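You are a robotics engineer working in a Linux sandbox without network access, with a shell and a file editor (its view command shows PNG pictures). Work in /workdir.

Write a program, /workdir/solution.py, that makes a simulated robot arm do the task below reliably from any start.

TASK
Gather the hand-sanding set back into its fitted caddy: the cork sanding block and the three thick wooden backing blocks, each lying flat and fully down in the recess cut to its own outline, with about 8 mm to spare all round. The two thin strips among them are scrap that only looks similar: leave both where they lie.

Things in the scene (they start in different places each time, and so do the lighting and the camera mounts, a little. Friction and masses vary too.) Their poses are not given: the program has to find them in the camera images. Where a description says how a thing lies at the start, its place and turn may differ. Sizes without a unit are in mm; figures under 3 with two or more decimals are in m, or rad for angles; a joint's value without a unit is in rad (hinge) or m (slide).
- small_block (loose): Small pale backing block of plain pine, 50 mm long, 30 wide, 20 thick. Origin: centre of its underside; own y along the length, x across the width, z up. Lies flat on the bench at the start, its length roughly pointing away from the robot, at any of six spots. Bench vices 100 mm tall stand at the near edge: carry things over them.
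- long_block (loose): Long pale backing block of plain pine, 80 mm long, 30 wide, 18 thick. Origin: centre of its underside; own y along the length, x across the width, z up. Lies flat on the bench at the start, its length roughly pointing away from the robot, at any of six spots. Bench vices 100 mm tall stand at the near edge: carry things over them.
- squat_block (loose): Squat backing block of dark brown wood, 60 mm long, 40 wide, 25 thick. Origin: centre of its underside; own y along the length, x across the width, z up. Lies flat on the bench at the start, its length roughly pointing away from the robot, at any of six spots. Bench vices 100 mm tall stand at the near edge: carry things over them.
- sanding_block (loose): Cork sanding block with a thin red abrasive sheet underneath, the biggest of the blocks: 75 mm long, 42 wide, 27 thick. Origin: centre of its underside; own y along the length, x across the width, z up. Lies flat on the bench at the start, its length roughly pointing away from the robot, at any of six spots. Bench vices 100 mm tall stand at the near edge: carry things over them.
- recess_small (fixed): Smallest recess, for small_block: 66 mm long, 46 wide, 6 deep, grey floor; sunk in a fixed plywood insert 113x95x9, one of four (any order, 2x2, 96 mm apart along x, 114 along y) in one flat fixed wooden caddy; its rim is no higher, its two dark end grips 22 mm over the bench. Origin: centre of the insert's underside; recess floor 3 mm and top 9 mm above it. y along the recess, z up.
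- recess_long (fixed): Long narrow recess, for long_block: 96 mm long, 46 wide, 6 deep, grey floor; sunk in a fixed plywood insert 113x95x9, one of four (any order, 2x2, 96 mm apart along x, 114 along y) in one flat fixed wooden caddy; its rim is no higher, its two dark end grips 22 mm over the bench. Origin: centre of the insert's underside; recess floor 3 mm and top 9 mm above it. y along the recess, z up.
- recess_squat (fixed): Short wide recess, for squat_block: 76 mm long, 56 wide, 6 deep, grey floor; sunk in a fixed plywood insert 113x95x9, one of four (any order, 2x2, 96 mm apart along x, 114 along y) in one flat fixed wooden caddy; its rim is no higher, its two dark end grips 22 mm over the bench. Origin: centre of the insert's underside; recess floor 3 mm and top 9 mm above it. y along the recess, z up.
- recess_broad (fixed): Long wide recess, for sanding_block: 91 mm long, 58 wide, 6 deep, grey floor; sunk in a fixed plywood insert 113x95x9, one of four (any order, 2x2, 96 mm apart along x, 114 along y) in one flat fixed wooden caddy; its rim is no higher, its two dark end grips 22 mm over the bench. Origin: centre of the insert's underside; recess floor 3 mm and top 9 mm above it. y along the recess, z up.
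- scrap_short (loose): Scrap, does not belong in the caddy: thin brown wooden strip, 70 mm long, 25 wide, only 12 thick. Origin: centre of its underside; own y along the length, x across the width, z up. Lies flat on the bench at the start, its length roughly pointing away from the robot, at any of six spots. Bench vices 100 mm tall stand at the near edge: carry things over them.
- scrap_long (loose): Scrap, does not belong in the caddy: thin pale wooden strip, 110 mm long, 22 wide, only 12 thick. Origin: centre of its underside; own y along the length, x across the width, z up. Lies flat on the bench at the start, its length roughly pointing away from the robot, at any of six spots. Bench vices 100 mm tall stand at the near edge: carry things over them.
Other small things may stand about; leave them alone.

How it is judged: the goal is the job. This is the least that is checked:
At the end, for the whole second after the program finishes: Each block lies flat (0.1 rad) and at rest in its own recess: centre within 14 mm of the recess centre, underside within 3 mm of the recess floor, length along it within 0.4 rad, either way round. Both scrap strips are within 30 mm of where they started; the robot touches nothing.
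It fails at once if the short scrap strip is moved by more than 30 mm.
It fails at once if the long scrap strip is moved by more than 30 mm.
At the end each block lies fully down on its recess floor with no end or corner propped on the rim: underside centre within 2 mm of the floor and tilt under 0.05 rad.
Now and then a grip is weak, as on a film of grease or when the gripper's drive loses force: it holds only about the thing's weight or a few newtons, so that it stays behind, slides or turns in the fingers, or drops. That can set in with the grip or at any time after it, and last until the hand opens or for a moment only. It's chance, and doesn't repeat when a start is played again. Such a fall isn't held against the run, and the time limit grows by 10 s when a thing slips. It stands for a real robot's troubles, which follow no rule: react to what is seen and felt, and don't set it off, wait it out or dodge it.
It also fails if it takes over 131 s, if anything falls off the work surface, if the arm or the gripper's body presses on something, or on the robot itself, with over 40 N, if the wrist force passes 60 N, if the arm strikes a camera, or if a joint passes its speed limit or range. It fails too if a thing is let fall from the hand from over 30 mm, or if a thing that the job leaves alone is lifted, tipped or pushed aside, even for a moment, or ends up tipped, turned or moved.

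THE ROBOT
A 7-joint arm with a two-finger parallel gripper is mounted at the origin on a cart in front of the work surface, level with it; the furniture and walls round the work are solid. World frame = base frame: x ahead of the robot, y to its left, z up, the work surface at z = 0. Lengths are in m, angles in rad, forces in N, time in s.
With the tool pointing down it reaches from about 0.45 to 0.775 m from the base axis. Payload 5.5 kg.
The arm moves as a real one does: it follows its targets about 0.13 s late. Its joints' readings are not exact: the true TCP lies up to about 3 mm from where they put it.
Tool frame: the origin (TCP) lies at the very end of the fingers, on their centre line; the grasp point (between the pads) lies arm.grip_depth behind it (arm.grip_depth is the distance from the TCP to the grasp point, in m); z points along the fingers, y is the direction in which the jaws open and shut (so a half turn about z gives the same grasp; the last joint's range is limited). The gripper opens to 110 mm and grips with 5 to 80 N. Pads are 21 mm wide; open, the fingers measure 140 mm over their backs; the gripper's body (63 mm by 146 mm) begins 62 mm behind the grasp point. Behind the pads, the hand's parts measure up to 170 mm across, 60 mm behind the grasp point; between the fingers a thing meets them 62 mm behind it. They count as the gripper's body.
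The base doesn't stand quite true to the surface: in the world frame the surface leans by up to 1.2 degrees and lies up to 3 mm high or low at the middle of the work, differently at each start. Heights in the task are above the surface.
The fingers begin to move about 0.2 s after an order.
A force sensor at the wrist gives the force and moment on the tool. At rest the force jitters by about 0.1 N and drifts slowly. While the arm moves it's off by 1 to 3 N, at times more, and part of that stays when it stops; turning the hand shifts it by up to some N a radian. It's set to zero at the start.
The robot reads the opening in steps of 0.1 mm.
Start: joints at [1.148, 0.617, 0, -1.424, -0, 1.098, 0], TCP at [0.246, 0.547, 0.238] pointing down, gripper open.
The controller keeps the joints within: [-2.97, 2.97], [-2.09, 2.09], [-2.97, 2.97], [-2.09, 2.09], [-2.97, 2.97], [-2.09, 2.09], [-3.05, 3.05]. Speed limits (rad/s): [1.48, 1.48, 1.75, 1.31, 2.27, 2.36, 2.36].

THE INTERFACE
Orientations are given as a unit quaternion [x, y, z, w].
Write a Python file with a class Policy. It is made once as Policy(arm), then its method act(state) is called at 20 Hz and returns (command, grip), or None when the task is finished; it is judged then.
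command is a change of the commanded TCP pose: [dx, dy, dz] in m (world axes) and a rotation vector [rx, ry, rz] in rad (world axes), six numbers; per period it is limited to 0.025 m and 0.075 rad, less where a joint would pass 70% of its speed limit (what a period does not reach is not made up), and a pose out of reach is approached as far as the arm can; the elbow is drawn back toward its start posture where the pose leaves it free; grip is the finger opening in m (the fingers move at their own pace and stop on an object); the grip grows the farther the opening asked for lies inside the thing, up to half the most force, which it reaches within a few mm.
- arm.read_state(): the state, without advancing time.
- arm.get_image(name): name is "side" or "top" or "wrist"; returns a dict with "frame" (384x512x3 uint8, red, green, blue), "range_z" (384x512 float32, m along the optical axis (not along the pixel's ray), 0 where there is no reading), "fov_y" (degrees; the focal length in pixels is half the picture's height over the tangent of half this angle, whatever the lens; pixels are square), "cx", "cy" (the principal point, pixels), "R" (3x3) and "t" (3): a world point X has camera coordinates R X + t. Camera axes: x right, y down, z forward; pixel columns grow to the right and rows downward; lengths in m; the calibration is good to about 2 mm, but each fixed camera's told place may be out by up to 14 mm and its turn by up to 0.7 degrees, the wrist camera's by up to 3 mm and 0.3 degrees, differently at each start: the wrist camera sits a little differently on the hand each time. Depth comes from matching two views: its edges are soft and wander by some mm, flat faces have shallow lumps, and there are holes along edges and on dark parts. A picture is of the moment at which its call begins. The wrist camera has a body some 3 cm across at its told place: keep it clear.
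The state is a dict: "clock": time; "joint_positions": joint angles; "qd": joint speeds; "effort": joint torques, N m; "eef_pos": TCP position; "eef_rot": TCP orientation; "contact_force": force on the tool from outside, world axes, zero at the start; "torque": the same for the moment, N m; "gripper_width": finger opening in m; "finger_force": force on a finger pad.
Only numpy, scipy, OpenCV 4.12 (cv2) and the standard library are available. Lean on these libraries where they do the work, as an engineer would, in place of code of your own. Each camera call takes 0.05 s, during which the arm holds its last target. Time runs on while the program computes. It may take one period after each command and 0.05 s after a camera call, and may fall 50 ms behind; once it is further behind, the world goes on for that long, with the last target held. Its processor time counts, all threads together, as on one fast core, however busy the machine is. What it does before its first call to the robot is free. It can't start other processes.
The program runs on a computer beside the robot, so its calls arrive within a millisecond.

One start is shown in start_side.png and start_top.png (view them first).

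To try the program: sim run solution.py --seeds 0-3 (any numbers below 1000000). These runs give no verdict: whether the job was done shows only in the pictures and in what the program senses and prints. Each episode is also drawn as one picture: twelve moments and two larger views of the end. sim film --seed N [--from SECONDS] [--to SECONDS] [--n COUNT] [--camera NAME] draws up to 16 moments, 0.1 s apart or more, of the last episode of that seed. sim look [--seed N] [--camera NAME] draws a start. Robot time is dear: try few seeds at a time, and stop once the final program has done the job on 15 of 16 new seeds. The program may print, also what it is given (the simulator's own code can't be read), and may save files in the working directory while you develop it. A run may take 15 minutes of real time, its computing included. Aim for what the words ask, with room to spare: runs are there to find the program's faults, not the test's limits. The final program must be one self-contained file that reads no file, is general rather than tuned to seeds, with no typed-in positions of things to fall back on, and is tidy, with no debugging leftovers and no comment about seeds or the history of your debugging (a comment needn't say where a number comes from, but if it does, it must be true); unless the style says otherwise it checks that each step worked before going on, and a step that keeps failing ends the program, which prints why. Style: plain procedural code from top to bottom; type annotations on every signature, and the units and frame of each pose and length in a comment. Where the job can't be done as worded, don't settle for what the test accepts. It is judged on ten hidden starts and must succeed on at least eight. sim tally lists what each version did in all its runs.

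View /workdir/start_side.png

View /workdir/start_top.png

```bash
cd /workdir; ls -la; sim --help; sim run --help; sim look --help; sim film --help; nproc; python3 -V
```

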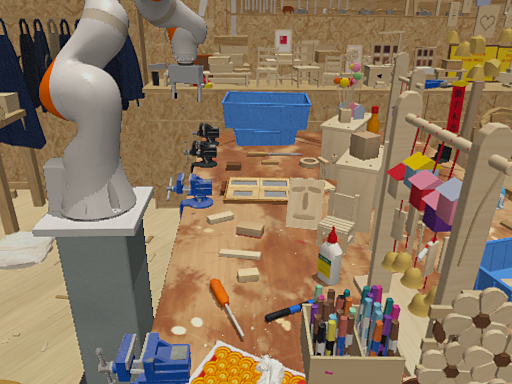

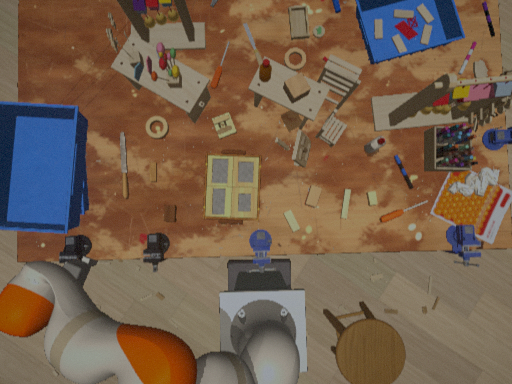

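```text
total 672
drwxr-xr-x  3 agent agent   4096 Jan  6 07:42 .
drwxr-xr-x 23 root  root    4096 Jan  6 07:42 ..
drwxr-xr-x  2 agent agent   4096 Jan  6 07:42 pics
-rw-r--r--  1 agent agent 337333 Jan  1  1970 start_side.png
-rw-r--r--  1 agent agent 333523 Jan  1  1970 start_top.png
usage: sim [-h] {run,look,film,tally} ...

positional arguments:
  {run,look,film,tally}

options:
  -h, --help            show this help message and exit
usage: sim run [-h] [--seeds SEEDS] [--film] program

positional arguments:
  program

options:
  -h, --help     show this help message and exit
  --seeds SEEDS
  --film
usage: sim look [-h] [--seed SEED] [--camera CAMERA]

options:
  -h, --help       show this help message and exit
  --seed SEED
  --camera CAMERA
usage: sim film [-h] [--seed SEED] [--from START] [--to STOP] [--n N]
                [--camera CAMERA]

options:
  -h, --help       show this help message and exit
  --seed SEED
  --from START
  --to STOP
  --n N
  --camera CAMERA
4
Python 3.13.15
```

```bash
cd /workdir; for s in 1 2 3; do sim look --seed $s --camera top; done; sim look --seed 1 --camera wrist; ls pics; python3 -c "import numpy, scipy, cv2; print(numpy.__version__, scipy.__version__, cv2.__version__)"; python3 -c "import matplotlib"; sim tally
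```

```text
picture: /workdir/pics/look_1.png
picture: /workdir/pics/look_2.png
picture: /workdir/pics/look_3.png
picture: /workdir/pics/look_4.png
look_1.png
look_2.png
look_3.png
look_4.png
2.3.5 1.16.1 4.12.0
no runs yet
Traceback (most recent call last):
  File "<string>", line 1, in <module>
    import matplotlib
ModuleNotFoundError: No module named 'matplotlib'
```

View /workdir/pics/look_1.png

View /workdir/pics/look_2.png

View /workdir/pics/look_3.png

View /workdir/pics/look_4.png

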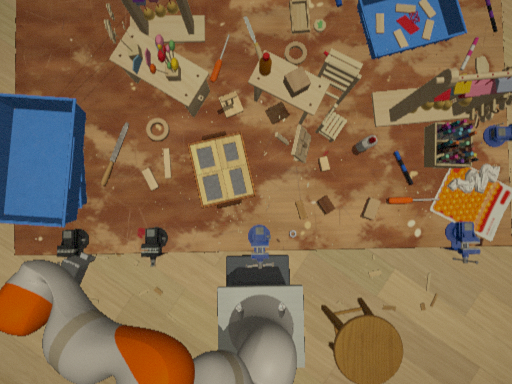

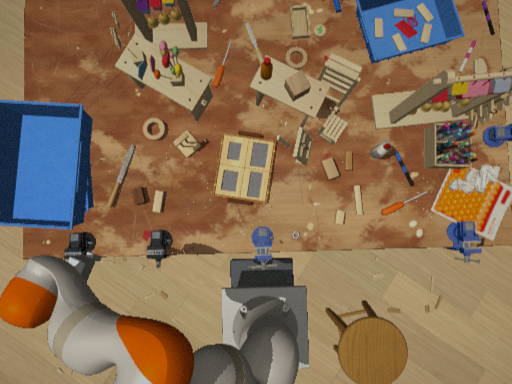

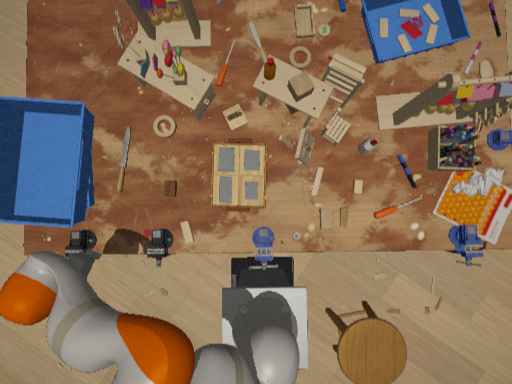

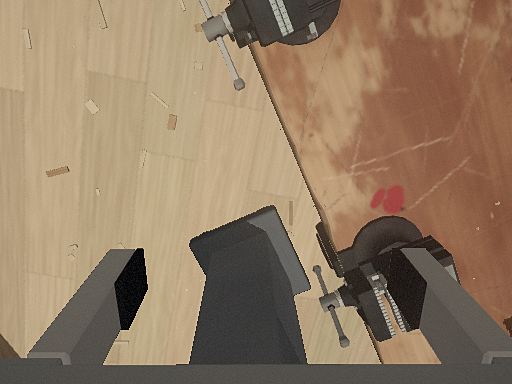

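```bash
cd /workdir; mkdir -p dev; cat > dev/probe0.py <<'E'
import numpy as np, pickle
class Policy:
    def __init__(s, arm):
        s.arm=arm
        print([a for a in dir(arm) if not a.startswith('_')], arm.grip_depth)
        st=arm.read_state(); print(st)
        d={n:arm.get_image(n) for n in ('top','side','wrist')}
        for n in d: print(n,{k:v for k,v in d[n].items() if k not in('frame','range_z')}, -np.array(d[n]['R']).T@d[n]['t'])
        pickle.dump((st,d),open('/workdir/dev/p0.pkl','wb'))
    def act(s,state): return None
E
sim run dev/probe0.py --seeds 3; ls dev
```

```text
seed 3: ran (1.45 s)
  peaks (forces smoothed over 0.04 s; joint_speed as a share of its limit): {'wrist_N': 0.02, 'joint_speed': 0.0}
  printed:
    ['IKError', 'get_image', 'grip_depth', 'read_state'] 0.0125
    {'clock': 0.0, 'joint_positions': array([ 1.14801326e+00,  6.17307636e-01, -4.04110306e-06, -1.42439701e+00,
            3.92132492e-05,  1.09829776e+00,  1.35984003e-05]), 'qd': array([-2.48741999e-05,  1.07629605e-03, -2.47755160e-04, -5.80371163e-04,
           -2.24485981e-04, -1.12723480e-03, -1.03621655e-04]), 'effort': array([ 9.30338377e-01, -6.06176250e+01, -1.66733141e-02,  2.44709005e+01,
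           -5.81824455e-01,  4.03330210e-02,  1.22306484e-02]), 'eef_pos': array([0.24618416, 0.54719811, 0.23750673]), 'eef_rot': array([-5.42986148e-01,  8.39741276e-01,  4.45438884e-04,  6.58837455e-04]), 'contact_force': array([0., 0., 0.]), 'torque': array([-0.00158479, -0.00220314, -0.00336899]), 'finger_force': 0.0, 'gripper_width': 0.11046600000000001}
    top {'fov_y': 53.088082712214664, 'cx': 255.50232447728433, 'cy': 191.00157838155448, 'R': array([[-0.012178  , -0.99991716, -0.00416768],
           [-0.99784118,  0.0124215 , -0.06448781],
           [ 0.06453424,  0.00337335, -0.99790979]]), 't': array([0.01978354, 0.51064467, 1.42671359])} [0.41771133 0.00862612 1.45674427]
    side {'fov_y': 51.00994118617476, 'cx': 255.77545316029585, 'cy': 191.28208099347094, 'R': array([[ 0.99742618, -0.05358231,  0.04764394],
           [ 0.02142418, -0.41140672, -0.91120004],
           [ 0.06842524,  0.90987551, -0.40919988]]), 't': array([-0.52964982,  0.01321902,  1.30614486])} [ 0.43863011 -1.21137069  0.57175409]
    wrist {'fov_y': 57.70476718577014, 'cx': 252.50553950434738, 'cy': 187.56389805818299, 'R': array([[ 9.11835587e-01, -4.10554928e-01,  7.16213098e-04],
           [-3.88252232e-01, -8.61731891e-01,  3.26616524e-01],
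           [-1.33476840e-01, -2.98098641e-01, -9.45156671e-01]]), 't': array([0.00909285, 0.52426605, 0.57932843])} [0.27258321 0.6282069  0.37631567]
1 run
p0.pkl
probe0.py
```

```bash
cd /workdir; cat > dev/u.py <<'E'
import numpy as np, cv2, pickle
def cloud(im):
    z=im['range_z']; h,w=z.shape; f=h/2/np.tan(np.radians(im['fov_y'])/2)
    u,v=np.meshgrid(np.arange(w),np.arange(h))
    P=np.stack([(u-im['cx'])/f*z,(v-im['cy'])/f*z,z],-1)
    return (P-im['t'])@im['R'], z>0
def col(a,lo,hi,ok=None):
    c=cv2.applyColorMap((np.clip((a-lo)/(hi-lo),0,1)*255).astype(np.uint8),cv2.COLORMAP_TURBO)
    if ok is not None: c[~ok]=0
    return c
E
cat > dev/v0.py <<'E'
from u import *
st,d=pickle.load(open('p0.pkl','rb'))
W,ok=cloud(d['top'])
a=d['top']['frame'][:,:,::-1]
ims=[a,col(W[...,2],-0.02,0.05,ok),col(W[...,2],0,0.4,ok)]
ims=[cv2.resize(i[60:280,60:460],None,fx=2.5,fy=2.5,interpolation=cv2.INTER_NEAREST) for i in ims]
cv2.imwrite('a.png',np.vstack(ims))
for p in [(170,188),(186,232),(240,175),(317,181),(358,186),(326,217),(343,217),(263,238),(158,240),(304,146),(369,146),(235,117),(80,240),(90,170),(335,128),(290,90),(165,75)]:
    w=W[p[1]-4:p[1]+5,p[0]-4:p[0]+5][ok[p[1]-4:p[1]+5,p[0]-4:p[0]+5]]
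    print(p,np.median(w,0).round(3),w[:,2].max().round(3))
W,ok=cloud(d['wrist'])
cv2.imwrite('b.png',np.hstack([d['wrist']['frame'][:,:,::-1],col(W[...,2],-0.05,0.35,ok)]))
E
cd dev; python3 v0.py
```

View /workdir/dev/a.png

View /workdir/dev/b.png

```text
(170, 188) [0.526 0.333 0.023] 0.032
(186, 232) [0.361 0.275 0.016] 0.024
(240, 175) [0.573 0.071 0.011] 0.019
(317, 181) [ 0.546 -0.218  0.011] 0.02
(358, 186) [ 0.525 -0.371  0.014] 0.023
(326, 217) [ 0.41  -0.246  0.029] 0.037
(343, 217) [ 0.409 -0.313  0.009] 0.02
(263, 238) [ 0.339 -0.011  0.08 ] 0.09
(158, 240) [0.336 0.363 0.08 ] 0.087
(304, 146) [ 0.659 -0.158  0.128] 0.15
(369, 146) [ 0.662 -0.393  0.094] 0.128
(235, 117) [0.79  0.087 0.022] 0.102
(80, 240) [0.339 0.642 0.076] 0.089
(90, 170) [0.589 0.608 0.091] 0.138
(335, 128) [ 0.737 -0.281  0.064] 0.086
(290, 90) [ 0.82  -0.103  0.234] 0.285
(165, 75) [0.874 0.3   0.232] 0.272
```

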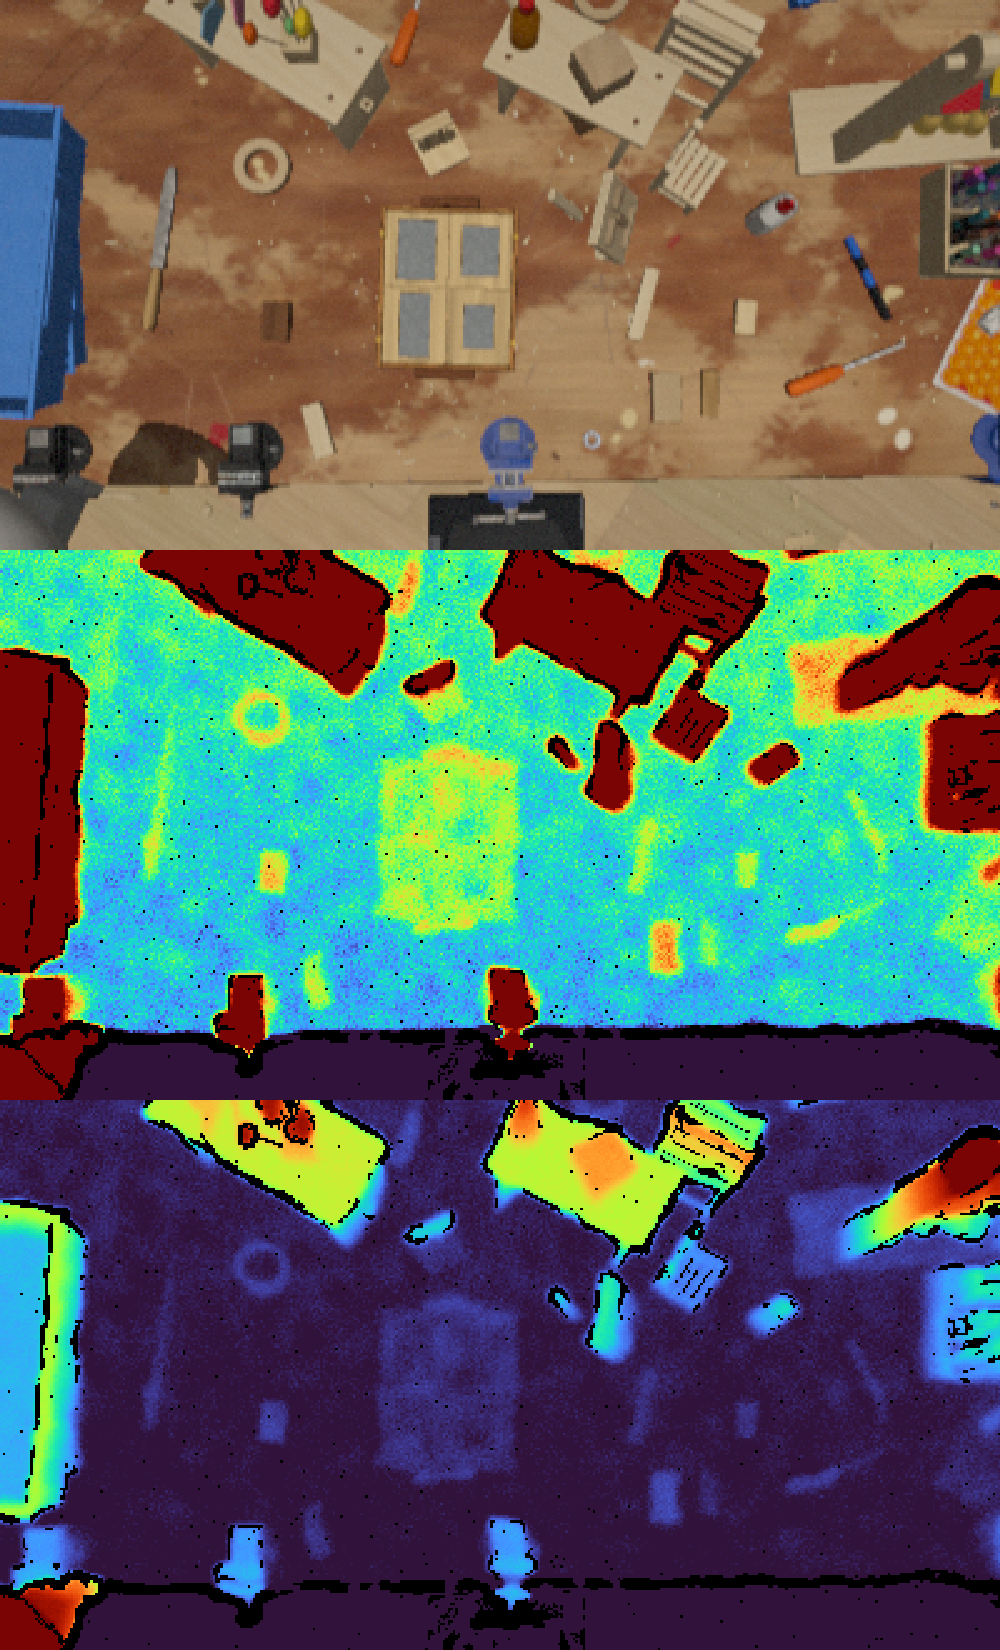

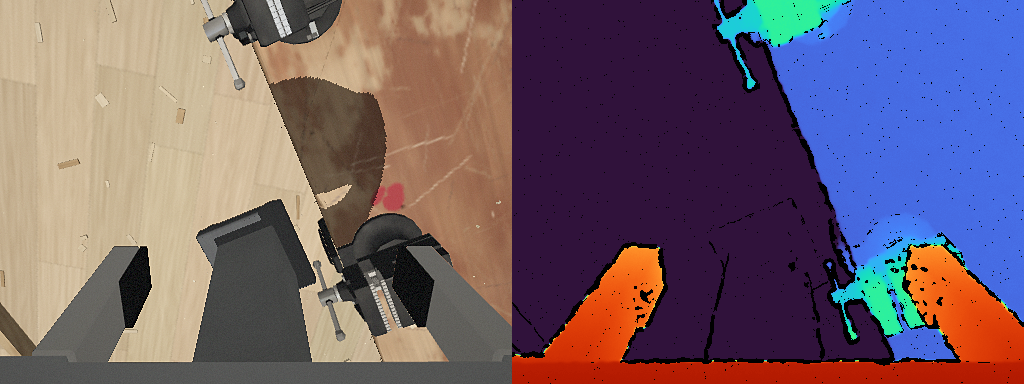

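```bash
cd /workdir; cat > dev/probe1.py <<'E'
import numpy as np, pickle, time, os
from scipy.spatial.transform import Rotation as Rot
def down(yaw):
    c,s=np.cos(yaw),np.sin(yaw)
    return Rot.from_matrix(np.array([[-c,-s,0],[-s,c,0],[0,0,-1.]]))
class Policy:
    def __init__(s, arm):
        s.arm=arm; s.g=s.run(); s.st=arm.read_state()
        s.p=s.st['eef_pos'].copy(); s.r=Rot.from_quat(s.st['eef_rot']); s.grip=0.11; s.log=[]
    def act(s,state):
        s.st=state; s.log.append((state,s.p.copy(),s.r.as_quat()))
        return next(s.g,None)
    def move(s,p,r,v=0.25,w=0.8):
        p0,r0=s.p.copy(),s.r; rv=(r*r0.inv()).as_rotvec(); p=np.array(p)
        n=int(max(np.linalg.norm(p-p0)/v,np.linalg.norm(rv)/w,0.3)*1.5*20)+1
        for i in range(1,n+1):
            a=i/n; a=a*a*(3-2*a)
            pn=p0+a*(p-p0); rn=Rot.from_rotvec(a*rv)*r0
            c=np.r_[pn-s.p,(rn*s.r.inv()).as_rotvec()]; s.p,s.r=pn,rn
            yield c,s.grip
        for i in range(8): yield np.zeros(6),s.grip
        print('at',p,(s.st['eef_pos']-p).round(4),(Rot.from_quat(s.st['eef_rot'])*r.inv()).as_rotvec().round(4),s.st['joint_positions'].round(2),s.st['contact_force'].round(1),round(s.st['clock'],2))
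    def run(s):
        D=[]; top=s.arm.get_image('top')
        for p,g in [((0.46,0.33,0.25),.11),((0.58,0.30,0.25),.11),((0.58,0.05,0.25),.11),((0.58,-0.28,0.25),.11),((0.46,-0.28,0.25),.0),((0.50,0.05,0.13),0.06),((0.46,0.28,0.13),0.06)]:
            s.grip=g
            yield from s.move(p,down(0))
            D.append((s.st,s.arm.get_image('wrist'),s.arm.get_image('wrist')))
        side=s.arm.get_image('side')
        k=len([f for f in os.listdir('/workdir/dev') if f.startswith('s1_')])
        pickle.dump((top,side,D,s.log),open(f'/workdir/dev/s1_{int(abs(top["t"][0])*1e5)}.pkl','wb'))
E
sim run dev/probe1.py --seeds 1-3; ls dev pics
```

```text
seed 1: ran (15.75 s)
  peaks (forces smoothed over 0.04 s; joint_speed as a share of its limit): {'wrist_N': 2.13, 'joint_speed': 0.55}
  printed:
    at [0.46 0.33 0.25] [0. 0. 0.] [-0. -0.  0.] [ 0.76  0.54 -0.2  -1.53  0.11  1.08  0.54] [-4.1  0.   0.1] 2.65
    at [0.58 0.3  0.25] [-0. -0.  0.] [-0. -0. -0.] [ 0.55  0.73 -0.13 -1.21  0.09  1.21  0.42] [-4.2 -0.1 -0. ] 3.9
    at [0.58 0.05 0.25] [-0. -0. -0.] [-0.      0.     -0.0001] [ 0.15  0.57 -0.09 -1.47  0.06  1.1   0.05] [-4.1 -0.1 -0.1] 5.95
    at [ 0.58 -0.28  0.25] [0. 0. 0.] [-0.     -0.0001 -0.    ] [-0.41  0.71 -0.07 -1.24  0.05  1.2  -0.48] [-3.8 -0.  -0.1] 8.45
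    at [ 0.46 -0.28  0.25] [ 0. -0.  0.] [-0.     -0.0001 -0.0001] [-0.5   0.48 -0.06 -1.62  0.03  1.05 -0.57] [-4.  -0.2  0.1] 9.7
    at [0.5  0.05 0.13] [ 0. -0.  0.] [-0.     -0.0001  0.    ] [ 0.08  0.59  0.02 -1.81 -0.02  0.74  0.12] [-3.8 -0.5  0.1] 12.35
    at [0.46 0.28 0.13] [ 0. -0.  0.] [-0. -0.  0.] [ 0.53  0.65  0.02 -1.7  -0.02  0.79  0.56] [-3.8 -0.3  0.1] 14.3
seed 2: ran (15.75 s)
  peaks (forces smoothed over 0.04 s; joint_speed as a share of its limit): {'wrist_N': 2.13, 'joint_speed': 0.55}
  printed:
    at [0.46 0.33 0.25] [0. 0. 0.] [ 0.0001 -0.0001 -0.    ] [ 0.76  0.54 -0.2  -1.53  0.11  1.08  0.54] [-1.2 -0.7 -0.1] 2.65
    at [0.58 0.3  0.25] [ 0. -0.  0.] [ 0.     -0.     -0.0001] [ 0.55  0.73 -0.13 -1.21  0.09  1.21  0.42] [-1.3 -0.9  0.1] 3.9
    at [0.58 0.05 0.25] [ 0. -0. -0.] [-0.      0.     -0.0001] [ 0.15  0.57 -0.09 -1.47  0.06  1.1   0.05] [-1.4 -0.6  0.1] 5.95
    at [ 0.58 -0.28  0.25] [ 0.  0. -0.] [ 0.     -0.     -0.0001] [-0.41  0.71 -0.07 -1.24  0.05  1.2  -0.48] [-1.3 -0.8 -0.1] 8.45
    at [ 0.46 -0.28  0.25] [ 0. -0. -0.] [-0.  0. -0.] [-0.5   0.48 -0.06 -1.62  0.03  1.05 -0.57] [-1.3 -0.8  0.1] 9.7
    at [0.5  0.05 0.13] [ 0. -0.  0.] [ 0.     -0.     -0.0001] [ 0.08  0.59  0.02 -1.81 -0.02  0.74  0.11] [-0.9 -1.  -0.1] 12.35
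    at [0.46 0.28 0.13] [ 0.0001 -0.0001  0.    ] [-0.     -0.0001 -0.0001] [ 0.53  0.65  0.02 -1.7  -0.02  0.79  0.56] [-1.  -0.7  0.1] 14.3
seed 3: ran (15.75 s)
  peaks (forces smoothed over 0.04 s; joint_speed as a share of its limit): {'wrist_N': 2.14, 'joint_speed': 0.55}
  printed:
    at [0.46 0.33 0.25] [ 0. -0. -0.] [-0.0001  0.      0.0001] [ 0.76  0.54 -0.2  -1.53  0.11  1.08  0.54] [ 0.3 -1.1 -0.3] 2.65
    at [0.58 0.3  0.25] [-0.  0.  0.] [ 0. -0.  0.] [ 0.55  0.73 -0.13 -1.21  0.09  1.21  0.42] [ 0.2 -1.1  0. ] 3.9
    at [0.58 0.05 0.25] [0. 0. 0.] [-0. -0.  0.] [ 0.15  0.57 -0.09 -1.47  0.06  1.1   0.05] [ 0.4 -1.2 -0. ] 5.95
    at [ 0.58 -0.28  0.25] [ 0. -0.  0.] [-0.0001 -0.      0.    ] [-0.41  0.71 -0.07 -1.24  0.05  1.2  -0.48] [ 0.2 -1.1 -0.3] 8.45
    at [ 0.46 -0.28  0.25] [0. 0. 0.] [0. 0. 0.] [-0.5   0.48 -0.06 -1.62  0.03  1.05 -0.57] [-0.1 -1.3 -0.1] 9.7
    at [0.5  0.05 0.13] [ 0. -0. -0.] [-0.  0. -0.] [ 0.08  0.59  0.02 -1.81 -0.02  0.74  0.11] [ 0.4 -1.1 -0.2] 12.35
    at [0.46 0.28 0.13] [-0. -0. -0.] [-0.0001  0.0001  0.0001] [ 0.53  0.65  0.02 -1.7  -0.02  0.79  0.56] [ 0.2 -1.3 -0.1] 14.3
seed 1 drawn, picture: /workdir/pics/film_4_1.png
seed 2 drawn, picture: /workdir/pics/film_4_2.png
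seed 3 drawn, picture: /workdir/pics/film_4_3.png
3 run
dev:
a.png
b.png
p0.pkl
probe0.py
probe1.py
s1_1978.pkl
s1_3667.pkl
s1_3999.pkl
u.py
v0.py

pics:
film_4_1.png
film_4_2.png
film_4_3.png
look_1.png
look_2.png
look_3.png
look_4.png
```

```bash
cd /workdir/dev; cat > v1.py <<'E'
from u import *
import sys,glob
for n,fn in enumerate(sorted(glob.glob('s1_*.pkl'))):
    top,side,D,log=pickle.load(open(fn,'rb'))
    rows=[]
    for st,im,im2 in D:
        W,ok=cloud(im)
        rows.append(np.hstack([im['frame'][:,:,::-1],col(W[...,2],-0.01,0.035,ok)]))
    rows.append(np.hstack([side['frame'][:,:,::-1],top['frame'][:,:,::-1]]))
    cv2.imwrite(f'a{n}.png',np.hstack([np.vstack(rows[:4]),np.vstack(rows[4:])]))
E
python3 v1.py
```

View /workdir/dev/a0.png

View /workdir/dev/a1.png

View /workdir/dev/a2.png

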